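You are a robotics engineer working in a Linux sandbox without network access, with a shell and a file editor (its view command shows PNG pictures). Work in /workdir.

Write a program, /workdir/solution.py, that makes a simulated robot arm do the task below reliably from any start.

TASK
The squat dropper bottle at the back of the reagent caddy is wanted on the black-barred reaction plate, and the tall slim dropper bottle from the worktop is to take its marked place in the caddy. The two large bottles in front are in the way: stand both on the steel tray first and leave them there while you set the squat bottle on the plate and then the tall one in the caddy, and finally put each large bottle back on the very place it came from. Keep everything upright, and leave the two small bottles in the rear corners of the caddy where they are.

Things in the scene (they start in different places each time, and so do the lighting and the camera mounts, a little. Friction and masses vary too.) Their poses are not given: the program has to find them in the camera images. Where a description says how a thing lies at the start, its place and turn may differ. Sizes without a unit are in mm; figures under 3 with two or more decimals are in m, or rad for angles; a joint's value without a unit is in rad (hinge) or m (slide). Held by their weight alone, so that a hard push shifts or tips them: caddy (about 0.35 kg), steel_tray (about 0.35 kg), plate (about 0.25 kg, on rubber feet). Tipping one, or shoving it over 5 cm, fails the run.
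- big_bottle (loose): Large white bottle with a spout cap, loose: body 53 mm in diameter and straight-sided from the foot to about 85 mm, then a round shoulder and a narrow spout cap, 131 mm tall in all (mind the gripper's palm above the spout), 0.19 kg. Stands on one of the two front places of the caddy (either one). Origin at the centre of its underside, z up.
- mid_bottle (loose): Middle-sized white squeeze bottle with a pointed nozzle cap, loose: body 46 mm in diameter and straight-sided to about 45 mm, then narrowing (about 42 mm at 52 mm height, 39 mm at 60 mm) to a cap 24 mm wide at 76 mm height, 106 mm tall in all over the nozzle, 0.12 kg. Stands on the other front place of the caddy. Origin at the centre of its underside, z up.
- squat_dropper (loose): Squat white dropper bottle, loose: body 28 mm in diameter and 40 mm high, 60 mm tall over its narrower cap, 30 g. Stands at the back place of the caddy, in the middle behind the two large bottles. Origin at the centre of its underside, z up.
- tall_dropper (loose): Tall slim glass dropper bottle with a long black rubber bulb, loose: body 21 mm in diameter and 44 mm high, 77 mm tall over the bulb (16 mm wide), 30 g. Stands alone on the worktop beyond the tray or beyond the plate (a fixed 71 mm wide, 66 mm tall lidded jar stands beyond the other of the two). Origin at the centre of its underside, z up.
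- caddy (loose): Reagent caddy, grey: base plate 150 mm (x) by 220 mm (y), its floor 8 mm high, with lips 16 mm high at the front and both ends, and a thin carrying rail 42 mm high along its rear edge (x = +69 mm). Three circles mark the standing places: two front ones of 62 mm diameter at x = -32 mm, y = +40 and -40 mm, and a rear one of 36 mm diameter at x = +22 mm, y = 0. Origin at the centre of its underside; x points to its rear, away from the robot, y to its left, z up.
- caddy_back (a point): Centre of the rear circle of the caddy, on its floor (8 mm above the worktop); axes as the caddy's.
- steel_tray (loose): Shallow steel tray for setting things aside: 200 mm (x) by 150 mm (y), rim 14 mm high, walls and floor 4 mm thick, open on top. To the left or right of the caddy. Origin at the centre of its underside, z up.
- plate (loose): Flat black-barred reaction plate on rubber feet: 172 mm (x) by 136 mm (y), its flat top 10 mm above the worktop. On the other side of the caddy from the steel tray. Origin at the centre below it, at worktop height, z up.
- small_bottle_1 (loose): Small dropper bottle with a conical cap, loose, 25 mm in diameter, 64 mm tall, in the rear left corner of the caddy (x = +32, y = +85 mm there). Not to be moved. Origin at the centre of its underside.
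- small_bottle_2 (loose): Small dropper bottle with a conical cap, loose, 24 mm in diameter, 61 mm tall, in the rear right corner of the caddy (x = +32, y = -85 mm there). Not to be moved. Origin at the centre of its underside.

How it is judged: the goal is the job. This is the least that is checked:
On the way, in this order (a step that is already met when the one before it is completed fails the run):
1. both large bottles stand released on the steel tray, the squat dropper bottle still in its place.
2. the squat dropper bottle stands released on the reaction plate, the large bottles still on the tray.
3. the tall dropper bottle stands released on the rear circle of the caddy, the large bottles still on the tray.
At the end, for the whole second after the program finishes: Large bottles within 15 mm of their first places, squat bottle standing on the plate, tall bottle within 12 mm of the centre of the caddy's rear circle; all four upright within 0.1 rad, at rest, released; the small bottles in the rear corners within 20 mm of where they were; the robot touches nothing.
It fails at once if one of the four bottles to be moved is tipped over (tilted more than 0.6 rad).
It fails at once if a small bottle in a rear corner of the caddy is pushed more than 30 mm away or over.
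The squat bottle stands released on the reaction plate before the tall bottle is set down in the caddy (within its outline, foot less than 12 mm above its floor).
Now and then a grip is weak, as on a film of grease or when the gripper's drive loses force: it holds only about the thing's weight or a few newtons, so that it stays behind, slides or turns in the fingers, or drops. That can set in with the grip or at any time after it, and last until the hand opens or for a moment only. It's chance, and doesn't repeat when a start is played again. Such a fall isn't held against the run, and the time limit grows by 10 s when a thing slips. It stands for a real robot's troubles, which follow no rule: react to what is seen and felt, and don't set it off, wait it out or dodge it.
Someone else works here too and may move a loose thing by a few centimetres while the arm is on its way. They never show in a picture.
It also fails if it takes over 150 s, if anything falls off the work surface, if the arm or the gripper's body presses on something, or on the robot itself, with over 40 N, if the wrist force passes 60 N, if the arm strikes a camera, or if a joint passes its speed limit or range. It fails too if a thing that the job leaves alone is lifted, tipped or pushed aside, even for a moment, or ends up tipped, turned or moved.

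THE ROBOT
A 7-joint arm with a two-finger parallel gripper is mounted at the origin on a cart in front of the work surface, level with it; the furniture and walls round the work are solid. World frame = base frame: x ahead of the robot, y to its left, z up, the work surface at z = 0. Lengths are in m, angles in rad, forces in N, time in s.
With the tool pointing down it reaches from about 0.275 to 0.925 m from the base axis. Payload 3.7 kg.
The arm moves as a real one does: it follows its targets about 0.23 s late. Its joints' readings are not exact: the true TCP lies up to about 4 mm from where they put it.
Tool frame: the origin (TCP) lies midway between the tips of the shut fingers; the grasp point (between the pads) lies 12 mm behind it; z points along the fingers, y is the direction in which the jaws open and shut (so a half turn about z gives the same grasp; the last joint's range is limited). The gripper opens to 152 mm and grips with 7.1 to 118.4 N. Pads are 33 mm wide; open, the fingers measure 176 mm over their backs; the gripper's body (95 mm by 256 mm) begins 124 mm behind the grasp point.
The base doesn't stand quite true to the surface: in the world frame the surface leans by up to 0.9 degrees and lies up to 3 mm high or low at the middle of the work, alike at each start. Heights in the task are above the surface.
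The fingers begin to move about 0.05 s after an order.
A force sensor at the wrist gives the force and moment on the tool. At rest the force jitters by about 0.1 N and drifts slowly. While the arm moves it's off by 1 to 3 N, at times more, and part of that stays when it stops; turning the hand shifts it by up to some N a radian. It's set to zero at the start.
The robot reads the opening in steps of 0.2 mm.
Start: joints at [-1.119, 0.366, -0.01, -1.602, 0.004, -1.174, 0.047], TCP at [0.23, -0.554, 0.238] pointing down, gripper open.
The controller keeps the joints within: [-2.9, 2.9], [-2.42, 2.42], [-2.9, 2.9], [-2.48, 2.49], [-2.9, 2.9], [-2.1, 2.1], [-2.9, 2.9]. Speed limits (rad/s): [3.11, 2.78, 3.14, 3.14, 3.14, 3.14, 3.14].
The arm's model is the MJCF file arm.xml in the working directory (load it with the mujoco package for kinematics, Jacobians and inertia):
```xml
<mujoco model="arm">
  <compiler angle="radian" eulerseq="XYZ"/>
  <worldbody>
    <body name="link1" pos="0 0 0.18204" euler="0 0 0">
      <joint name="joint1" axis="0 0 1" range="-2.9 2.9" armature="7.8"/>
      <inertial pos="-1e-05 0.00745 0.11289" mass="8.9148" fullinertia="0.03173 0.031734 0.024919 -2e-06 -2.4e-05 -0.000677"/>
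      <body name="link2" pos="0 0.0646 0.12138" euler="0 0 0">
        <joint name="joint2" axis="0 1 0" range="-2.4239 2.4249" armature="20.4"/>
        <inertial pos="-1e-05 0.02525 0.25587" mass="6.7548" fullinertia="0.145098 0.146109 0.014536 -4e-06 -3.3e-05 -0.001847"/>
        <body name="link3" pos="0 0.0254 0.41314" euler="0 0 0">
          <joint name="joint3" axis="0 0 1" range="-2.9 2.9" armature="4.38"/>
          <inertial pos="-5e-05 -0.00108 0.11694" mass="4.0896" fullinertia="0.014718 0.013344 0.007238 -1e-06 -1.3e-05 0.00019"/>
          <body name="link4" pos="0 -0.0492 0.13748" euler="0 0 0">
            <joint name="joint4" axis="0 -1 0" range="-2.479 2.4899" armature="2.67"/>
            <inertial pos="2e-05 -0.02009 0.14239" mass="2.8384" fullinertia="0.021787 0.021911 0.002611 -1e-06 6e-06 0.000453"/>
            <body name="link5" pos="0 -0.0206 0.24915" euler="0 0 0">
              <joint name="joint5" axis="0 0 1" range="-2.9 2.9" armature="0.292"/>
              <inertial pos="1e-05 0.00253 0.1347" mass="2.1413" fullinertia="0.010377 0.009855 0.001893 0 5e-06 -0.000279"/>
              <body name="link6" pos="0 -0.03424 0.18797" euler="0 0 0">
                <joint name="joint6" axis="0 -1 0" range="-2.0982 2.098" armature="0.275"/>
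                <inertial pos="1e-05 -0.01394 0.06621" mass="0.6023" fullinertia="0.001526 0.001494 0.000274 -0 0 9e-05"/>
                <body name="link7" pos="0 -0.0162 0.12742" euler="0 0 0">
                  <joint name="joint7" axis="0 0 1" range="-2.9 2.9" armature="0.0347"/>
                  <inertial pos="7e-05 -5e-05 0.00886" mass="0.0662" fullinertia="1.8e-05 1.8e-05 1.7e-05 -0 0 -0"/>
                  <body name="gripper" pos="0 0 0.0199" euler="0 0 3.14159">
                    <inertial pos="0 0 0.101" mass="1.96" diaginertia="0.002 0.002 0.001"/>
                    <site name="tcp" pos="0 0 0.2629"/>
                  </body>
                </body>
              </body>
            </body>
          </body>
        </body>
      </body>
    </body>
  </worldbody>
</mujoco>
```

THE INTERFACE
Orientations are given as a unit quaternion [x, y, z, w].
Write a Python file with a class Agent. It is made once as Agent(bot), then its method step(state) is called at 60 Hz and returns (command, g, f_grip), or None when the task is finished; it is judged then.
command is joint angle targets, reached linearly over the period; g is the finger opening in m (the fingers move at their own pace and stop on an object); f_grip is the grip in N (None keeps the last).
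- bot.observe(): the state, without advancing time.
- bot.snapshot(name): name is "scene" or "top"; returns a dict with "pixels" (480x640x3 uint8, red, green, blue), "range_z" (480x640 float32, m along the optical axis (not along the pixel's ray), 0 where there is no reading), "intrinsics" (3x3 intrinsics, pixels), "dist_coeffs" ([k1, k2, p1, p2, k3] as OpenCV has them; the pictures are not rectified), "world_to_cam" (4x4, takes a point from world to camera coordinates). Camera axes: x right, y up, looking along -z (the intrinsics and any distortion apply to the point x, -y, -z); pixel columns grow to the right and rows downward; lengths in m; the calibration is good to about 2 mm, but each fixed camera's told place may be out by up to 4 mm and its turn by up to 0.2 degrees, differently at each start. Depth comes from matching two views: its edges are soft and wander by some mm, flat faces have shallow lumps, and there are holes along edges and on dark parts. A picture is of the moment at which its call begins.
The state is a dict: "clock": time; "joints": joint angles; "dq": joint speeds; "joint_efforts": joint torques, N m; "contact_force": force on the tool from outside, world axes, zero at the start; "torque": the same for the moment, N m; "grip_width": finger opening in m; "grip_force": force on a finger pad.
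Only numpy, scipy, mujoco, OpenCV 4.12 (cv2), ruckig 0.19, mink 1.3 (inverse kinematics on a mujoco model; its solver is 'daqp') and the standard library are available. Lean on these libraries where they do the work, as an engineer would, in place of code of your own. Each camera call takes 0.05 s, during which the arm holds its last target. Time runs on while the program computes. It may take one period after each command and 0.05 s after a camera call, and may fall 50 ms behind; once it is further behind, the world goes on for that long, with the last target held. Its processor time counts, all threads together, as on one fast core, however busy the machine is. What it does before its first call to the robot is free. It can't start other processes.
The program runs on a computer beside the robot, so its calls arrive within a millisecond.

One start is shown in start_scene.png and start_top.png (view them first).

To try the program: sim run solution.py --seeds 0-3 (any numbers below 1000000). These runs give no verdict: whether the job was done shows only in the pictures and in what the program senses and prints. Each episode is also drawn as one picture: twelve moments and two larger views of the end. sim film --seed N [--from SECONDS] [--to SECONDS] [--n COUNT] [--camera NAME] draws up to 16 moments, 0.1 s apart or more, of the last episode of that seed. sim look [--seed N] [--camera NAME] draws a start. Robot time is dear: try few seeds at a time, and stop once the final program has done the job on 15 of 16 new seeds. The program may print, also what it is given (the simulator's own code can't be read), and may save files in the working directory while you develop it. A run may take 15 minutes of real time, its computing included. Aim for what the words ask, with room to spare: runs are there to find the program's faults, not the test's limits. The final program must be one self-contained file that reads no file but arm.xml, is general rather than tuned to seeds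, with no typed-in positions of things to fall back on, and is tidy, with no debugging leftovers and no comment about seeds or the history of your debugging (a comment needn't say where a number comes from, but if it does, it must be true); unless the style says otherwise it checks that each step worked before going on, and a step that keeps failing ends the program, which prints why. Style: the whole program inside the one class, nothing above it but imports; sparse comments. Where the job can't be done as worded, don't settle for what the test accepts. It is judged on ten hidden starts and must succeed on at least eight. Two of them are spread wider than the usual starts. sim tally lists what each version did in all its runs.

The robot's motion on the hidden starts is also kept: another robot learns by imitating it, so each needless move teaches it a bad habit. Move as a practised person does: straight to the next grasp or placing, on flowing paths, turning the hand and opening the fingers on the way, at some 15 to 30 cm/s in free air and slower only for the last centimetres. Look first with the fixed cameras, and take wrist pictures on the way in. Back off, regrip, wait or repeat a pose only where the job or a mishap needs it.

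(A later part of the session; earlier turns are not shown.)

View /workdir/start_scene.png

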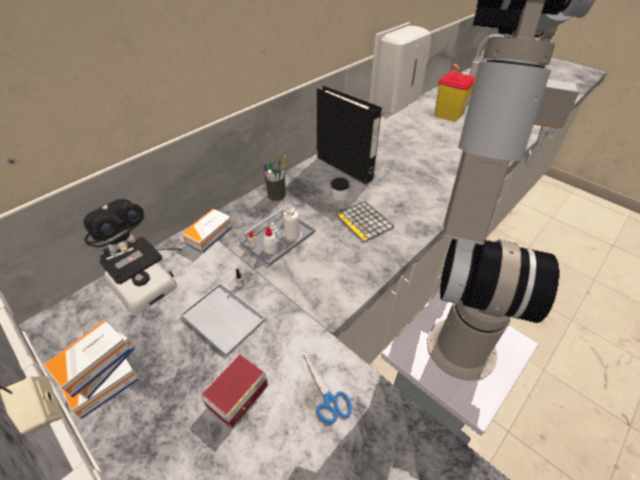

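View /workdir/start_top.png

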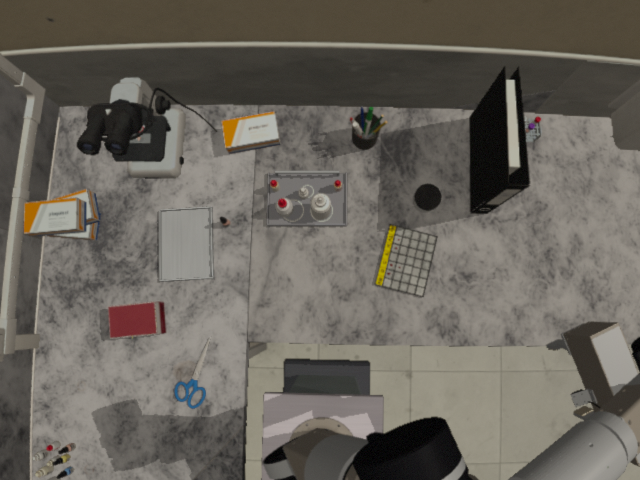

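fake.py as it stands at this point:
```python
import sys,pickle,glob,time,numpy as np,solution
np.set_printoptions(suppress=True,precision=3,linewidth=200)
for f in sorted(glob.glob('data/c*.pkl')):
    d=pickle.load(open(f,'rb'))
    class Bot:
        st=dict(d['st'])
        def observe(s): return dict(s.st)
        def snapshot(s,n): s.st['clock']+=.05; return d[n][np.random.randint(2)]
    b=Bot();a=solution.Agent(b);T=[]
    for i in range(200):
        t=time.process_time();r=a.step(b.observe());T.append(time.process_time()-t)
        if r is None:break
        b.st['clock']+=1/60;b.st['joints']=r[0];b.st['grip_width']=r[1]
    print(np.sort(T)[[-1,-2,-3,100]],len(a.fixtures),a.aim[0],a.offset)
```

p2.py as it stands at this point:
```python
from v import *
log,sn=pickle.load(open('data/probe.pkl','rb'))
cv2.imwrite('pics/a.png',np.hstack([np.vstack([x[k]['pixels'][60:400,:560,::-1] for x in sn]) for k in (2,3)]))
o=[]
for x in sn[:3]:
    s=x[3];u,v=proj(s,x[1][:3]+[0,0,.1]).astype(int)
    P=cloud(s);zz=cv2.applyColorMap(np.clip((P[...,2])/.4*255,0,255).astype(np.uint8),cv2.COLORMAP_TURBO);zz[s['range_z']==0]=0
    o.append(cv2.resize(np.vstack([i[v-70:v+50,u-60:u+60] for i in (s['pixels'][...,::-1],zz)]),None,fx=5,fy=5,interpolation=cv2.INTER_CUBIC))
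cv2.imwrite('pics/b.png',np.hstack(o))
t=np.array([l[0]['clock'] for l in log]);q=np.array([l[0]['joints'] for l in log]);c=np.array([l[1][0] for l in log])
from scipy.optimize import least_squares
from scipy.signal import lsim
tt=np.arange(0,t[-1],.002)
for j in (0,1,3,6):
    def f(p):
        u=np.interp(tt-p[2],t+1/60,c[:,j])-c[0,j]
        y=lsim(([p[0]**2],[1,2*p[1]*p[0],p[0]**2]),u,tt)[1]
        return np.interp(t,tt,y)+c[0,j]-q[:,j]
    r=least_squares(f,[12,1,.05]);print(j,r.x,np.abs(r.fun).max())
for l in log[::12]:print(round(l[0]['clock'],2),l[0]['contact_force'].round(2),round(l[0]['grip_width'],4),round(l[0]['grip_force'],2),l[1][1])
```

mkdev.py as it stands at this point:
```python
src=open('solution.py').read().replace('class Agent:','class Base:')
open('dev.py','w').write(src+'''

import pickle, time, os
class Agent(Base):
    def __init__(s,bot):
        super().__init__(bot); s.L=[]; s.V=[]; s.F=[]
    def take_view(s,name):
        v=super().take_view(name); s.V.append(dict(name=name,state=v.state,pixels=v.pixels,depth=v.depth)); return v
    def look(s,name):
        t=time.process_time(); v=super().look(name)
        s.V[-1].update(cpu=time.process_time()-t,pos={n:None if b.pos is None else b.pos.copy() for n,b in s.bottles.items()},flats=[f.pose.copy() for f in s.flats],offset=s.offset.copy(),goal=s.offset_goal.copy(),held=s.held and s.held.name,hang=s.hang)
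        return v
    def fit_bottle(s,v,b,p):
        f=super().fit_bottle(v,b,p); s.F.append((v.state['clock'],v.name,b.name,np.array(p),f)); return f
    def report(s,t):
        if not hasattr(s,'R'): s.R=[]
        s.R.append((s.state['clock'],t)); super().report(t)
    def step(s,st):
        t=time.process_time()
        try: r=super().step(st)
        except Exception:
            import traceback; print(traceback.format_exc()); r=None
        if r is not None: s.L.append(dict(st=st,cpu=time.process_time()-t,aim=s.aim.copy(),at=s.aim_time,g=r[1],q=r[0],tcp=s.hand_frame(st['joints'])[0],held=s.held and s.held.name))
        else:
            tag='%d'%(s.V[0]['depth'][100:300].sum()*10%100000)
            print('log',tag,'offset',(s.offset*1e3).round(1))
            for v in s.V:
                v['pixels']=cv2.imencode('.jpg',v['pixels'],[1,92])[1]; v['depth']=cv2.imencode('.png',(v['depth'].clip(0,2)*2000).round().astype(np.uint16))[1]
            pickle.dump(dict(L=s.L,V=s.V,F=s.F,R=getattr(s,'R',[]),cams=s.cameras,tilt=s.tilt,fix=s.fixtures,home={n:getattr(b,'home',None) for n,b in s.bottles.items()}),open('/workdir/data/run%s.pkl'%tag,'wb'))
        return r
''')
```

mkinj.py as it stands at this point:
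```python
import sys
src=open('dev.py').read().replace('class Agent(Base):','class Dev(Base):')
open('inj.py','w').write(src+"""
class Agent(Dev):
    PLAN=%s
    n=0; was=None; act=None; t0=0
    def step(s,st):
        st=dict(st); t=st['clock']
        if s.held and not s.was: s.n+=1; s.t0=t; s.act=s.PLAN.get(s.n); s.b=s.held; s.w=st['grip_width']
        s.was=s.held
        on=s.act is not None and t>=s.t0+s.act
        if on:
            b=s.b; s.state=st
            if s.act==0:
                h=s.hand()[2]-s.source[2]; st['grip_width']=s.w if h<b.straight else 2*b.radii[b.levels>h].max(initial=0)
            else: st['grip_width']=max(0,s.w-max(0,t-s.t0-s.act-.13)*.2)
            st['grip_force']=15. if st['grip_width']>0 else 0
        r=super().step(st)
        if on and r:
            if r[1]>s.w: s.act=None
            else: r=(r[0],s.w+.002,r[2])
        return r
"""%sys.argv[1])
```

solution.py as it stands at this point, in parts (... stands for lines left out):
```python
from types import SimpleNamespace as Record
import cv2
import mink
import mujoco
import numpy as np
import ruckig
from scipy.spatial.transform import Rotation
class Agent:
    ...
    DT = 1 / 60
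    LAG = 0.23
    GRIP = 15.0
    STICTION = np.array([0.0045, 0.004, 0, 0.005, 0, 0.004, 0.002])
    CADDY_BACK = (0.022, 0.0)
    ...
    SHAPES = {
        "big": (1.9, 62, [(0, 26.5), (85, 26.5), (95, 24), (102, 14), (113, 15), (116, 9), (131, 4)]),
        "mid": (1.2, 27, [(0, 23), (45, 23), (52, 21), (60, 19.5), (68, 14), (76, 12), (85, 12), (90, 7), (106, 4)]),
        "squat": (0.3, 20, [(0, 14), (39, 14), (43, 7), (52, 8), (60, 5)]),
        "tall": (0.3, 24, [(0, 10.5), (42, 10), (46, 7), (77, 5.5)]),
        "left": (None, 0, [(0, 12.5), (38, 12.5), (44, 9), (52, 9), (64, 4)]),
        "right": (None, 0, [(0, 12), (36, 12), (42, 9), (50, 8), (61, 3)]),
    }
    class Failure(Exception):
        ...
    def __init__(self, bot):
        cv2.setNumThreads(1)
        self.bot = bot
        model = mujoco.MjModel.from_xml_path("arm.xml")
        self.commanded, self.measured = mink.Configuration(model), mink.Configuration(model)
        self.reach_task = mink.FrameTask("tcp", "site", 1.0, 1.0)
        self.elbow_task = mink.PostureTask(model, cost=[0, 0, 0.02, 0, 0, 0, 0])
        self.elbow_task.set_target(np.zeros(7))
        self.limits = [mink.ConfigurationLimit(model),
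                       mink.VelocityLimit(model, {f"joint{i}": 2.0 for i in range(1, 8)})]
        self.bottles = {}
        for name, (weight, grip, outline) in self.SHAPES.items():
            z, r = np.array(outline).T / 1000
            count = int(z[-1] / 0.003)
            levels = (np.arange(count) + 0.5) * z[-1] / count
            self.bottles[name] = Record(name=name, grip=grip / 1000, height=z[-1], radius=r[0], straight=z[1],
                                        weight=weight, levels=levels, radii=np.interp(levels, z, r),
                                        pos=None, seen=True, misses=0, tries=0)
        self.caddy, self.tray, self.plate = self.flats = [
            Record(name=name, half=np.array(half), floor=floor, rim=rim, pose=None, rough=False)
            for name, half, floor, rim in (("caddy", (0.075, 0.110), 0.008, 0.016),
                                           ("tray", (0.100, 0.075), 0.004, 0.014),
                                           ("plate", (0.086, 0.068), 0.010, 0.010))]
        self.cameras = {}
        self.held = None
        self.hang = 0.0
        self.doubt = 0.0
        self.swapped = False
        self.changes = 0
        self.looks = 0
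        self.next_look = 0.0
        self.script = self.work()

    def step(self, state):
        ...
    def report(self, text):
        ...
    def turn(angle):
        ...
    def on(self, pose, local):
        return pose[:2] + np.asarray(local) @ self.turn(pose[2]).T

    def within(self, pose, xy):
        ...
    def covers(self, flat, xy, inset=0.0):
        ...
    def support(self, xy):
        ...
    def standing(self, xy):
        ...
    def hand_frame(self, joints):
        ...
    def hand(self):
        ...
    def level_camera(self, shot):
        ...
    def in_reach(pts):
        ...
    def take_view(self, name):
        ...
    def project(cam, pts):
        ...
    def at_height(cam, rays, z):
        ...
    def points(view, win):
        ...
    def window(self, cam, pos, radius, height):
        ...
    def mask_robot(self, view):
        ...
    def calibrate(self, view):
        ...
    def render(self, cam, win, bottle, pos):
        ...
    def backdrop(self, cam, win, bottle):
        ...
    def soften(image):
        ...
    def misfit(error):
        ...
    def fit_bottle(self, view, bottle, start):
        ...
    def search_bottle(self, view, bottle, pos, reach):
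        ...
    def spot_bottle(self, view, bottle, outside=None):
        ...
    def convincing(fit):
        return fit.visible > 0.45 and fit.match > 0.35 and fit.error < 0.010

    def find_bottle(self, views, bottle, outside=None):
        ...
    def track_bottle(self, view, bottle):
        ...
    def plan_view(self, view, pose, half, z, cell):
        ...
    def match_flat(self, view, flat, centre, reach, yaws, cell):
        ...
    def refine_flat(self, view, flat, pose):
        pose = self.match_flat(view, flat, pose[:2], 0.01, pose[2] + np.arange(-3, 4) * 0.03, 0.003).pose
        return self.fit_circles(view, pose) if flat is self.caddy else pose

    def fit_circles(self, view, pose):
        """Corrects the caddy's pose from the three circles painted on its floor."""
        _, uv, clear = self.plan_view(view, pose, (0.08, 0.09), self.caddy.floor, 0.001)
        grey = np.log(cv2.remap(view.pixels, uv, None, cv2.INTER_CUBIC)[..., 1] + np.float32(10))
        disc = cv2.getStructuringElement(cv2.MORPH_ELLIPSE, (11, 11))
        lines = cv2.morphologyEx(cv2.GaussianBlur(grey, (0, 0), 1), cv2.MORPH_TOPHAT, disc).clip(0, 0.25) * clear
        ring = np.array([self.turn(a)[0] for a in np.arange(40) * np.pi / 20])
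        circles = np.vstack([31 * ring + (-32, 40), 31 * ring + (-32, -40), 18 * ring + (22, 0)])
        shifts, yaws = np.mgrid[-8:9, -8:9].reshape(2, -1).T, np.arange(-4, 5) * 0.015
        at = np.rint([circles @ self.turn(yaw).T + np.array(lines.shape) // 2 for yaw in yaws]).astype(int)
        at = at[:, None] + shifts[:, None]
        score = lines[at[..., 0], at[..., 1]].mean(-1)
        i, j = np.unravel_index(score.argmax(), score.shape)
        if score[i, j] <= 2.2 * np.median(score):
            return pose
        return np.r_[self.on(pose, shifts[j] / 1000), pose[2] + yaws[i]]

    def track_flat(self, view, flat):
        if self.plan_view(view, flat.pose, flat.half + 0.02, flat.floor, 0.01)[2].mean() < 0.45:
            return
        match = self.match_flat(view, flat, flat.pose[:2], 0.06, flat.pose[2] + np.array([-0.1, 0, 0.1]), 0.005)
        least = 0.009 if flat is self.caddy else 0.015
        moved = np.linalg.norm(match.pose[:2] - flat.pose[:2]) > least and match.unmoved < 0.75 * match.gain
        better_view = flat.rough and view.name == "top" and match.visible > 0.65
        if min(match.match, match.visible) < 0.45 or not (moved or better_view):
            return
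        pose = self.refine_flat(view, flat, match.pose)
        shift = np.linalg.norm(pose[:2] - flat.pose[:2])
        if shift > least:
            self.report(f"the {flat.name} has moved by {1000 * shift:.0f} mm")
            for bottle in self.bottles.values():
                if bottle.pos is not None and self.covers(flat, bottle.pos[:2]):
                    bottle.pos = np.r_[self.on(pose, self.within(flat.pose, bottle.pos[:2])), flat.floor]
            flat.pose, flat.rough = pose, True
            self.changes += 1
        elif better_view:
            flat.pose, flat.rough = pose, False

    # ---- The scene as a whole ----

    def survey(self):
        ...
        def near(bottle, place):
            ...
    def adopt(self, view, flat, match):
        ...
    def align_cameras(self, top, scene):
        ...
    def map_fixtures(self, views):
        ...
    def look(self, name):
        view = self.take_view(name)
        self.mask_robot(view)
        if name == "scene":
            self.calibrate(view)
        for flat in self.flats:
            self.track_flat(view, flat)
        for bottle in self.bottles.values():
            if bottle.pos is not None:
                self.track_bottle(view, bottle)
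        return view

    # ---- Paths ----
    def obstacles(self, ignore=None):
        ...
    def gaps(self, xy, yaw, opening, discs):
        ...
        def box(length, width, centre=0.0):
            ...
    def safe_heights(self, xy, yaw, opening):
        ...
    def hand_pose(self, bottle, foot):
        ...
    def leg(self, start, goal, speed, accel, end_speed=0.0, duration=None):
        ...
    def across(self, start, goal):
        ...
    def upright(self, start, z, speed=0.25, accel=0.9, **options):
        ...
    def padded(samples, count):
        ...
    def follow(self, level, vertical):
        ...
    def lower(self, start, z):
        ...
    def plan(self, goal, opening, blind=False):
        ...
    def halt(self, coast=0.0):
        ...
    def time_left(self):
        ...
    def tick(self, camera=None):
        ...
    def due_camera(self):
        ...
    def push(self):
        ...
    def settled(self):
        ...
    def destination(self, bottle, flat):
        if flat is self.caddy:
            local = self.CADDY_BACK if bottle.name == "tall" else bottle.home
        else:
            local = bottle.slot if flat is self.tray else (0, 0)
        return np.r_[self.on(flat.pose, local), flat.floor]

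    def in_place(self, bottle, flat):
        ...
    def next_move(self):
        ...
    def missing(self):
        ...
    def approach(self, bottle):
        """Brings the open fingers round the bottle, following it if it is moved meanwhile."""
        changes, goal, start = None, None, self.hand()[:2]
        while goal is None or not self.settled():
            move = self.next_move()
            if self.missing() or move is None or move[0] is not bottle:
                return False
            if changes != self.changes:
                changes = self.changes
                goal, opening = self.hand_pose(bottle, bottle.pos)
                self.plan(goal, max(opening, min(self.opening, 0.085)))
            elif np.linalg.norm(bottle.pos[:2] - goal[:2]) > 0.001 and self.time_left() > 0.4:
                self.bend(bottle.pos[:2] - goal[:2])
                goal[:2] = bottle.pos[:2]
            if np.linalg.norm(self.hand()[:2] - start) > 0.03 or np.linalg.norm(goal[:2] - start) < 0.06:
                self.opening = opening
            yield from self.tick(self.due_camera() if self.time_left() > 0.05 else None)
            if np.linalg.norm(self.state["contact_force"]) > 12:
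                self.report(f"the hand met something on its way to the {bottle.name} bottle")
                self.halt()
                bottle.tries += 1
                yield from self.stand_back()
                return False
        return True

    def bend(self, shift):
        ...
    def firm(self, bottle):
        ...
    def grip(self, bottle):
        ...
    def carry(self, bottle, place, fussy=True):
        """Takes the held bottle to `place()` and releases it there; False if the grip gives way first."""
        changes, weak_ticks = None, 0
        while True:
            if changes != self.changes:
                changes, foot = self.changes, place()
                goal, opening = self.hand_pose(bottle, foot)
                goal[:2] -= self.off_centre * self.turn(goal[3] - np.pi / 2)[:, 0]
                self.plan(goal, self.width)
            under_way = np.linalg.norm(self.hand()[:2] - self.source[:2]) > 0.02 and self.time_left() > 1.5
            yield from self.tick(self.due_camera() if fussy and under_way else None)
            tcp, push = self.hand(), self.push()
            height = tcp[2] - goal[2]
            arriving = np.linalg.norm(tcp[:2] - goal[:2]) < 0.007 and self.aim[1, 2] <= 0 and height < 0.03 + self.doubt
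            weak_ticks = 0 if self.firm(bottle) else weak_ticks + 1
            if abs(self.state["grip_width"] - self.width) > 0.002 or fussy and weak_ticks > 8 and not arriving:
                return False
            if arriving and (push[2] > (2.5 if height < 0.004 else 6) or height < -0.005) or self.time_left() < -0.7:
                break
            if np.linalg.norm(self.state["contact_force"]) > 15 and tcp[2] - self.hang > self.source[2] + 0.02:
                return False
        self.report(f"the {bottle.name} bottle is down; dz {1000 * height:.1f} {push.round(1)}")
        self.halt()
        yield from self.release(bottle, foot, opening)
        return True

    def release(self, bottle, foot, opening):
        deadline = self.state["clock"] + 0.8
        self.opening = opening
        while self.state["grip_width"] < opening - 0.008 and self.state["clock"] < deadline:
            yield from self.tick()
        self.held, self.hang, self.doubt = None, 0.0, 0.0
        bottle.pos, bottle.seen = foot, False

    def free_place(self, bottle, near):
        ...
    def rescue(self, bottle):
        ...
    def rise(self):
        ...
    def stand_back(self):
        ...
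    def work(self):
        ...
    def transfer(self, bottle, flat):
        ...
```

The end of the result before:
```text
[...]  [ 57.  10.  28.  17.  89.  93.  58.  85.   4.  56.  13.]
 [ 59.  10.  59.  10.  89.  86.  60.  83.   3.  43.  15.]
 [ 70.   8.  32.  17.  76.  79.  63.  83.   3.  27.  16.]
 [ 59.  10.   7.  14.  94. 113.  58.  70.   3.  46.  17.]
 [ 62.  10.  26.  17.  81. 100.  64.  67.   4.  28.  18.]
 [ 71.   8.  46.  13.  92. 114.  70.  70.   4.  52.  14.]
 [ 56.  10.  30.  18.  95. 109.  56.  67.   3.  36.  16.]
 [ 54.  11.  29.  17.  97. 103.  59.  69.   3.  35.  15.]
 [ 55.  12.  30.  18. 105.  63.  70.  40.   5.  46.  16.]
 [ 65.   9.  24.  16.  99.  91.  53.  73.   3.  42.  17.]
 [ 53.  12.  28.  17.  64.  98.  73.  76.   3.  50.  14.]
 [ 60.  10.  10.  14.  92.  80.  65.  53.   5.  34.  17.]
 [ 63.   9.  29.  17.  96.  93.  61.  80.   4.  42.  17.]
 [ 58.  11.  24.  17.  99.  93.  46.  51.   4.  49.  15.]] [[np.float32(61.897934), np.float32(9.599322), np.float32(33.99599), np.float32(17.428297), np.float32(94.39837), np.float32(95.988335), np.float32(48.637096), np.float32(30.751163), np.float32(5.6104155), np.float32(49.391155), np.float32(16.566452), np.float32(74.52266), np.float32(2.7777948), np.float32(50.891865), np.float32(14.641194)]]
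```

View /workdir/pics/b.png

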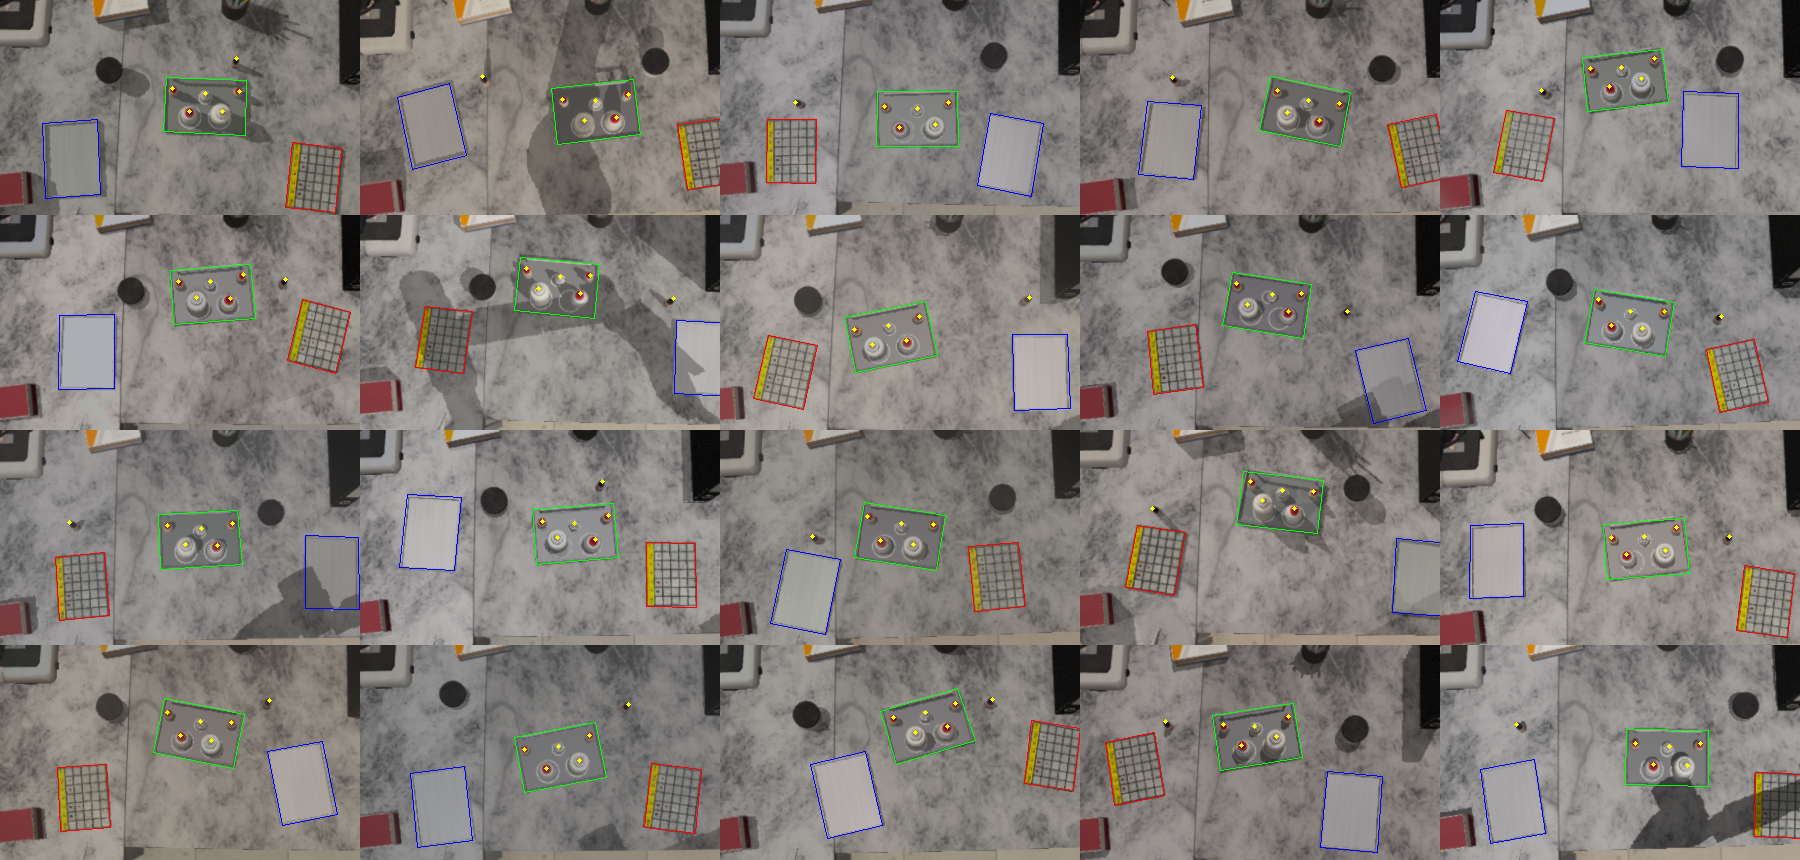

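```bash
cd /workdir; cat > t5.py <<'E'
import pickle,glob,numpy as np,solution,cv2,inspect,textwrap
np.set_printoptions(suppress=True,precision=1,linewidth=200)
src=open('solution.py').read().replace("        if score[i, j] <=","        self.q=(score[i,j]/np.median(score),score[i,j]*100);self.lines=lines\n        if score[i, j] <=")
ns={};exec(src,ns);ims=[]
for f in sorted(glob.glob('data/c*.pkl')):
    d=pickle.load(open(f,'rb'))
    class Bot:
        def observe(s): return dict(d['st'])
        def snapshot(s,n): return d[n][0]
    a=ns['Agent'](Bot());a.step(d['st']);v=a.take_view('top');p=a.caddy.pose
    R=[a.on(a.fit_circles(v,p+e),a.CADDY_BACK)-a.on(p,a.CADDY_BACK) for e in((.004,.003,.02),(-.004,.003,-.02),(0,-.004,0),(0,0,0))]
    print(np.array(a.q),np.array(R).ravel()*1e3)
    im=cv2.cvtColor((a.lines*1000).astype(np.uint8),cv2.COLOR_GRAY2BGR)
    for x,y,r in((-32,40,31),(-32,-40,31),(22,0,18)):
        for t in np.arange(0,6.28,.5): im[int(80.5+x+r*np.cos(t)),int(90.5+y+r*np.sin(t))]=(0,0,255)
    ims.append(im)
cv2.imwrite('pics/a.png',cv2.resize(np.vstack([np.hstack(ims[i*8:i*8+8]) for i in range(5)]),None,fx=1.35,fy=1.35))
E
python t5.py
```

View /workdir/pics/a.png

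```text
[3.8 6.2] [ 0.4  0.5  0.6  0.7 -0.1  0.1  0.   0. ]
[3.3 5.3] [ 0.1 -0.  -0.   0.2 -0.1  0.3 -0.   0.3]
[3.4 3.5] [-0.7  1.1 -0.5  0.4 -0.1  1.7 -0.1  0.3]
[3.7 2.2] [ 0.9 -3.1  1.1 -1.9 -0.  -4.  -0.1 -0.3]
[4.8 5. ] [ 0.6  1.  -0.5  0.4 -0.3 -0.5  0.   0. ]
[3.3 3.3] [ 0.8 -1.4 -0.2 -0.4 -0.8 -0.3  0.   0. ]
[4.  2.8] [0.7 0.1 0.7 0.2 0.5 0.6 0.1 0.7]
[3.5 1.7] [ 0.5 -1.9  0.4 -2.1  0.  -3.7  0.7 -2.8]
[3.7 1.1] [-1.8  1.6 -1.9  2.2 -2.1  1.7 -2.4  1.6]
[3.4 2.8] [-0.6  0.3 -0.6  0.3 -0.7  0.9 -0.1  0.3]
[3.1 2.3] [-0.5 -0.3 -0.5 -0.1 -1.5 -0.4 -1.1 -0.5]
[3.6 4.2] [ 0.2 -0.2  0.1  0.4 -0.3  0.3  0.   0. ]
[4.8 3. ] [-1.2 -1.  -0.4  0.6 -0.2  1.1 -0.9 -0.5]
[3.4 2.2] [-0.5  0.1 -0.5  0.1 -1.3 -0.   0.   0. ]
[3.1 3.2] [-0.4 -0.1  2.1 -3.1 -1.1  2.5 -1.6  3.6]
[3.9 0.8] [-0.   1.5  2.6 -4.1  0.1 -0.   0.   0. ]
[3.8 2.8] [ 0.6 -0.9  1.8 -2.7  0.6 -1.2  0.2 -1.3]
[3.2 2. ] [ 0.9  0.6 -0.2  0.8  0.3 -0.   0.   0. ]
[4.  4.5] [-0.2 -1.1 -0.2 -0.4  0.2 -0.   0.   0. ]
[3.4 3.5] [ 0.9 -1.5 -0.2 -0.   0.2 -0.   1.   0.3]
[3.7 3.9] [1.  1.8 0.9 1.4 1.1 0.3 1.  0.3]
[5.7 2.4] [ 0.5 -1.9  0.2  0.5 -0.2 -1.3  0.1 -1.3]
[4.1 2.2] [ 0.2 -1.1  0.  -0.1 -0.1 -1.   0.  -1. ]
[4.  4.3] [ 0.2 -0.6  0.1 -1.5 -0.4 -1.2 -1.  -0.1]
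[3.5 2.2] [ 0.3  0.6  0.2  0.9  0.4  1.7 -0.   0.3]
[3.3 2.5] [-0.8  0.6 -0.8  0.4 -0.4  0.3 -0.   0.3]
[3.8 7.2] [-0.1  0.3 -0.3 -0.5 -0.8 -1.3  0.   0. ]
[3.7 3.3] [-0.9  1.9 -0.5  0.9 -0.6  2.7 -0.6  2.6]
[3.6 8.5] [ 0.7  0.5  1.4 -1.1  0.6  0.3  0.   0. ]
[2.6 1.7] [-0.4  1.2 -0.8 -1.2  1.1  1.5  0.   0. ]
[4.9 3.9] [-0.8 -0.3  0.1  0.  -0.2 -1.   0.1 -1. ]
[3.2 2.3] [ 1.3 -0.8  0.2  0.1 -0.2 -1.3  0.   0. ]
[4.3 3.1] [ 1.6  0.8  0.7  1.2 -0.2  0.1  0.   0. ]
[3.6 2.4] [-1.9  4.9  0.5 -1.6 -2.2  4.6 -1.6  4.5]
[3.  2.1] [ 0.2 -0.2  0.1  0.4 -0.2 -0.   0.   0. ]
[3.4 1.7] [ 0.6  1.   0.5 -0.1 -0.7 -2.5 -0.5 -2.6]
[4.7 2.5] [1.8 3.7 1.3 1.4 1.9 1.8 0.7 1.5]
[3.7 3.1] [ 0.5  0.6  1.  -0.2  0.5  1.4  0.7  1.2]
[3.3 4. ] [-0.5  0.1 -0.4 -0.6  0.2  0.1  0.   0. ]
[4.2 6.2] [-0.   1.2 -0.1  0.7 -0.8  0.7 -1.   0.7]
```

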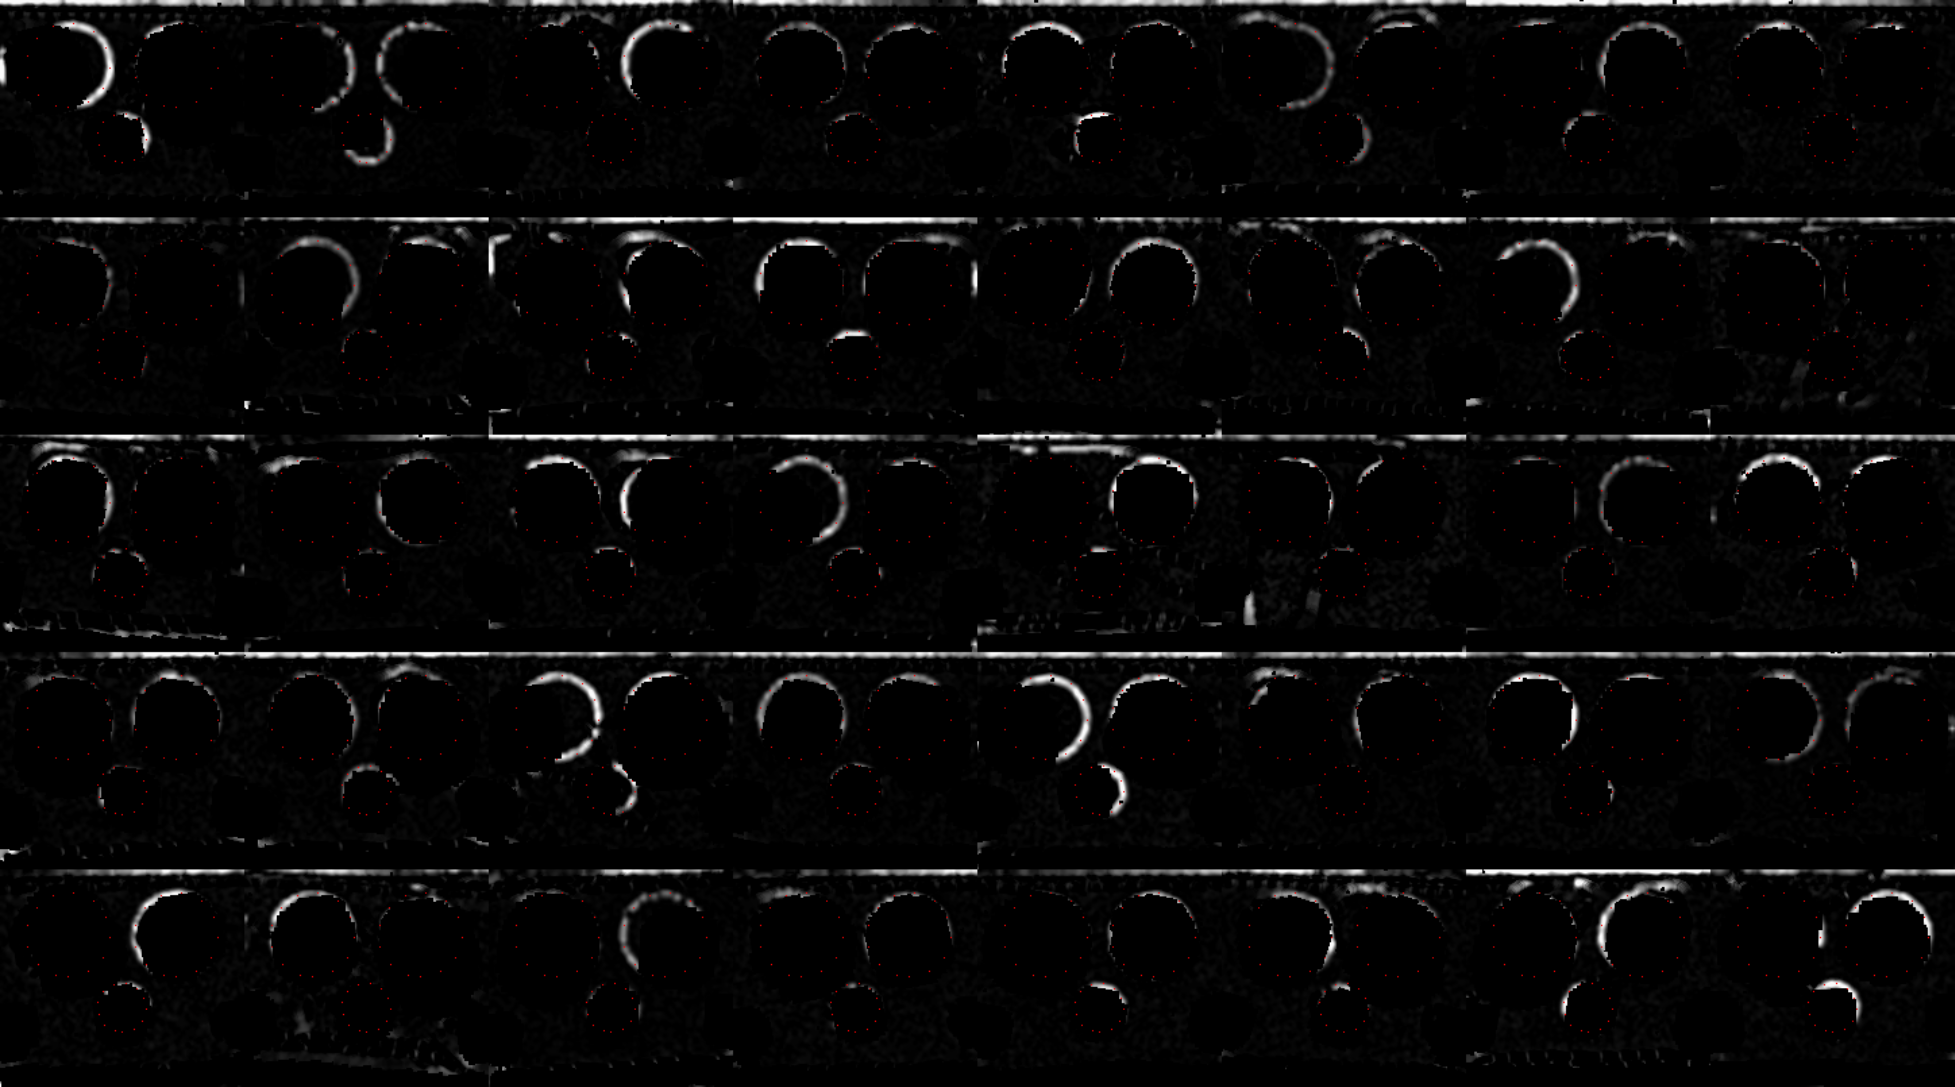

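```bash
cd /workdir; python - <<'E'
s=open('solution.py').read()
def rep(a,b):
    global s
    assert s.count(a)==1,(s.count(a),a); s=s.replace(a,b)
def between(a,b,new):
    global s
    i=s.index(a);j=s.index(b,i) if b else len(s);s=s[:i]+new+s[j:]
rep("fit.visible > 0.45 and fit.match > 0.35 and fit.error < 0.010","fit.visible > 0.45 and fit.match > 0.28 and fit.error < 0.010")
rep("self.fit_circles(view, pose) if flat","self.fit_circles(view, pose)[0] if flat")
rep('"""Corrects the caddy\'s pose from the three circles painted on its floor."""','"""The caddy\'s pose corrected from the three circles on its floor, and the share of them in sight."""')
rep("            return pose\n        return np.r_[self.on(pose, shifts[j] / 1000), pose[2] + yaws[i]]\n",'''            return pose, 0.0
        return np.r_[self.on(pose, shifts[j] / 1000), pose[2] + yaws[i]], clear[tuple(at[i, j].T)].mean()

    def measure_rear_circle(self, view):
        """The circles come into sight as the caddy is emptied; the clearest view of them counts."""
        pose, share = self.fit_circles(view, self.caddy.pose)
        if share > self.rear_share:
            self.rear, self.rear_share = self.within(self.caddy.pose, self.on(pose, self.CADDY_BACK)), share
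''')
rep("            flat.pose, flat.rough = pose, True\n","            flat.pose, flat.rough = pose, True\n")
rep("        elif better_view:\n            flat.pose, flat.rough = pose, False\n","""        elif better_view:
            flat.pose, flat.rough = pose, False
        if flat is self.caddy and flat.pose is pose:
            self.rear, self.rear_share = self.CADDY_BACK, 0.5
""")
rep("        self.cameras = {}\n","        self.rear, self.rear_share = self.CADDY_BACK, 0.5\n        self.cameras = {}\n")
rep("local = self.CADDY_BACK if bottle","local = self.rear if bottle")
rep("                self.track_bottle(view, bottle)\n","""                self.track_bottle(view, bottle)
        if name == "top" and self.rear_share < 0.95 and not self.bottles["tall"].tries:
            self.measure_rear_circle(view)
""")
rep('''        self.opening = opening
        while self.state["grip_width"] < opening - 0.008''','''        self.opening = opening
        yield from self.tick(camera)
        while self.state["grip_width"] < opening - 0.008''')
rep("def release(self, bottle, foot, opening):","def release(self, bottle, foot, opening, camera=None):")
rep("yield from self.release(bottle, foot, opening)",'yield from self.release(bottle, foot, opening, "top")')
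open('solution.py','w').write(s)
s=open('mkdev.py').read()
s=s.replace("print('log',tag,","print('log',tag,'rear',(np.array(s.rear)*1e3).round(1),round(s.rear_share,2),'final',{n:((b.pos-s.destination(b,s.caddy))[:2]*1e3).round(1).tolist() for n,b in s.bottles.items() if b.pos is not None and n!='squat'},")
open('mkdev.py','w').write(s)
open('mkinj2.py','w').write('''src=open('dev.py').read().replace('class Agent(Base):','class Dev(Base):')
open('inj2.py','w').write(src+"""
class Agent(Dev):
    n=0
    def approach(s,b):
        s.n+=1; d=np.array([.02,.02]) if s.n%2 else np.array([-.025,.012])
        if s.n in (2,6):
            for o in s.bottles.values():
                if s.covers(s.caddy,o.pos[:2]): o.pos=o.pos+np.r_[d,0]
            s.caddy.pose=s.caddy.pose+np.r_[d,.06]
        if s.n in (3,4,5): b.pos=b.pos+np.r_[d*(.7 if s.n==3 else 1),0]; s.blind=b
        return (yield from super().approach(b))
    blind=None
    def track_bottle(s,v,b):
        if b is s.blind and s.time_left()>.7: return
        s.blind=None if b is s.blind else s.blind
        super().track_bottle(v,b)
""")
''')
E
python mkdev.py; python mkinj2.py; sim run inj2.py --seeds 30,9 | grep -v "is down"
```

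```text
seed 30: ran (47.66 s, 1.39 s of it while the program computed)
  peaks (forces smoothed over 0.04 s; joint_speed as a share of its limit): {'wrist_N': 23.42, 'joint_speed': 0.31}
  printed:
      7.9 s  the mid bottle is on the tray
      8.0 s  the caddy has moved by 28 mm
     14.9 s  the big bottle is on the tray
     17.0 s  the squat bottle has moved by 20 mm
     22.3 s  the squat bottle is on the plate
     23.6 s  the tall bottle has moved by 28 mm
     28.7 s  the tall bottle is on the caddy
     31.3 s  the big bottle has moved by 22 mm
     37.4 s  the big bottle is on the caddy
     37.7 s  the caddy has moved by 27 mm
     44.2 s  the mid bottle is on the caddy
     45.4 s  done
    log 8197 rear [22.  0.] 0.5 final {'big': [-2.7, -2.1], 'mid': [-2.0, 1.1], 'tall': [-2.3, -1.9], 'left': [1.9, -0.6], 'right': [-1.6, -1.2]} offset [-7.7 -0.6 -4.1]
seed 9: ran (50.96 s, 1.31 s of it while the program computed)
  peaks (forces smoothed over 0.04 s; joint_speed as a share of its limit): {'wrist_N': 20.0, 'joint_speed': 0.57}; upsets: ['steel_tray was moved 22 mm at 6.2 s']
  printed:
      6.5 s  the tray has moved by 21 mm
      8.5 s  the big bottle is on the tray
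      8.6 s  the caddy has moved by 27 mm
     16.1 s  the mid bottle is on the tray
     18.7 s  the squat bottle has moved by 22 mm
     24.2 s  the squat bottle is on the plate
     25.5 s  the tall bottle has moved by 29 mm
     31.3 s  the tall bottle is on the caddy
     33.9 s  the mid bottle has moved by 27 mm
     40.5 s  the mid bottle is on the caddy
     40.8 s  the caddy has moved by 28 mm
     47.7 s  the big bottle is on the caddy
     48.8 s  done
    log 3462 rear [22.  0.] 0.5 final {'big': [-0.0, 0.1], 'mid': [-0.1, 1.6], 'tall': [-5.5, -2.6], 'left': [0.5, -2.0], 'right': [1.7, -1.5]} offset [ 1.   0.9 -2.7]
seed 9 drawn, picture: /workdir/pics/film_58_9.png
seed 30 drawn, picture: /workdir/pics/film_58_30.png
2 run
```

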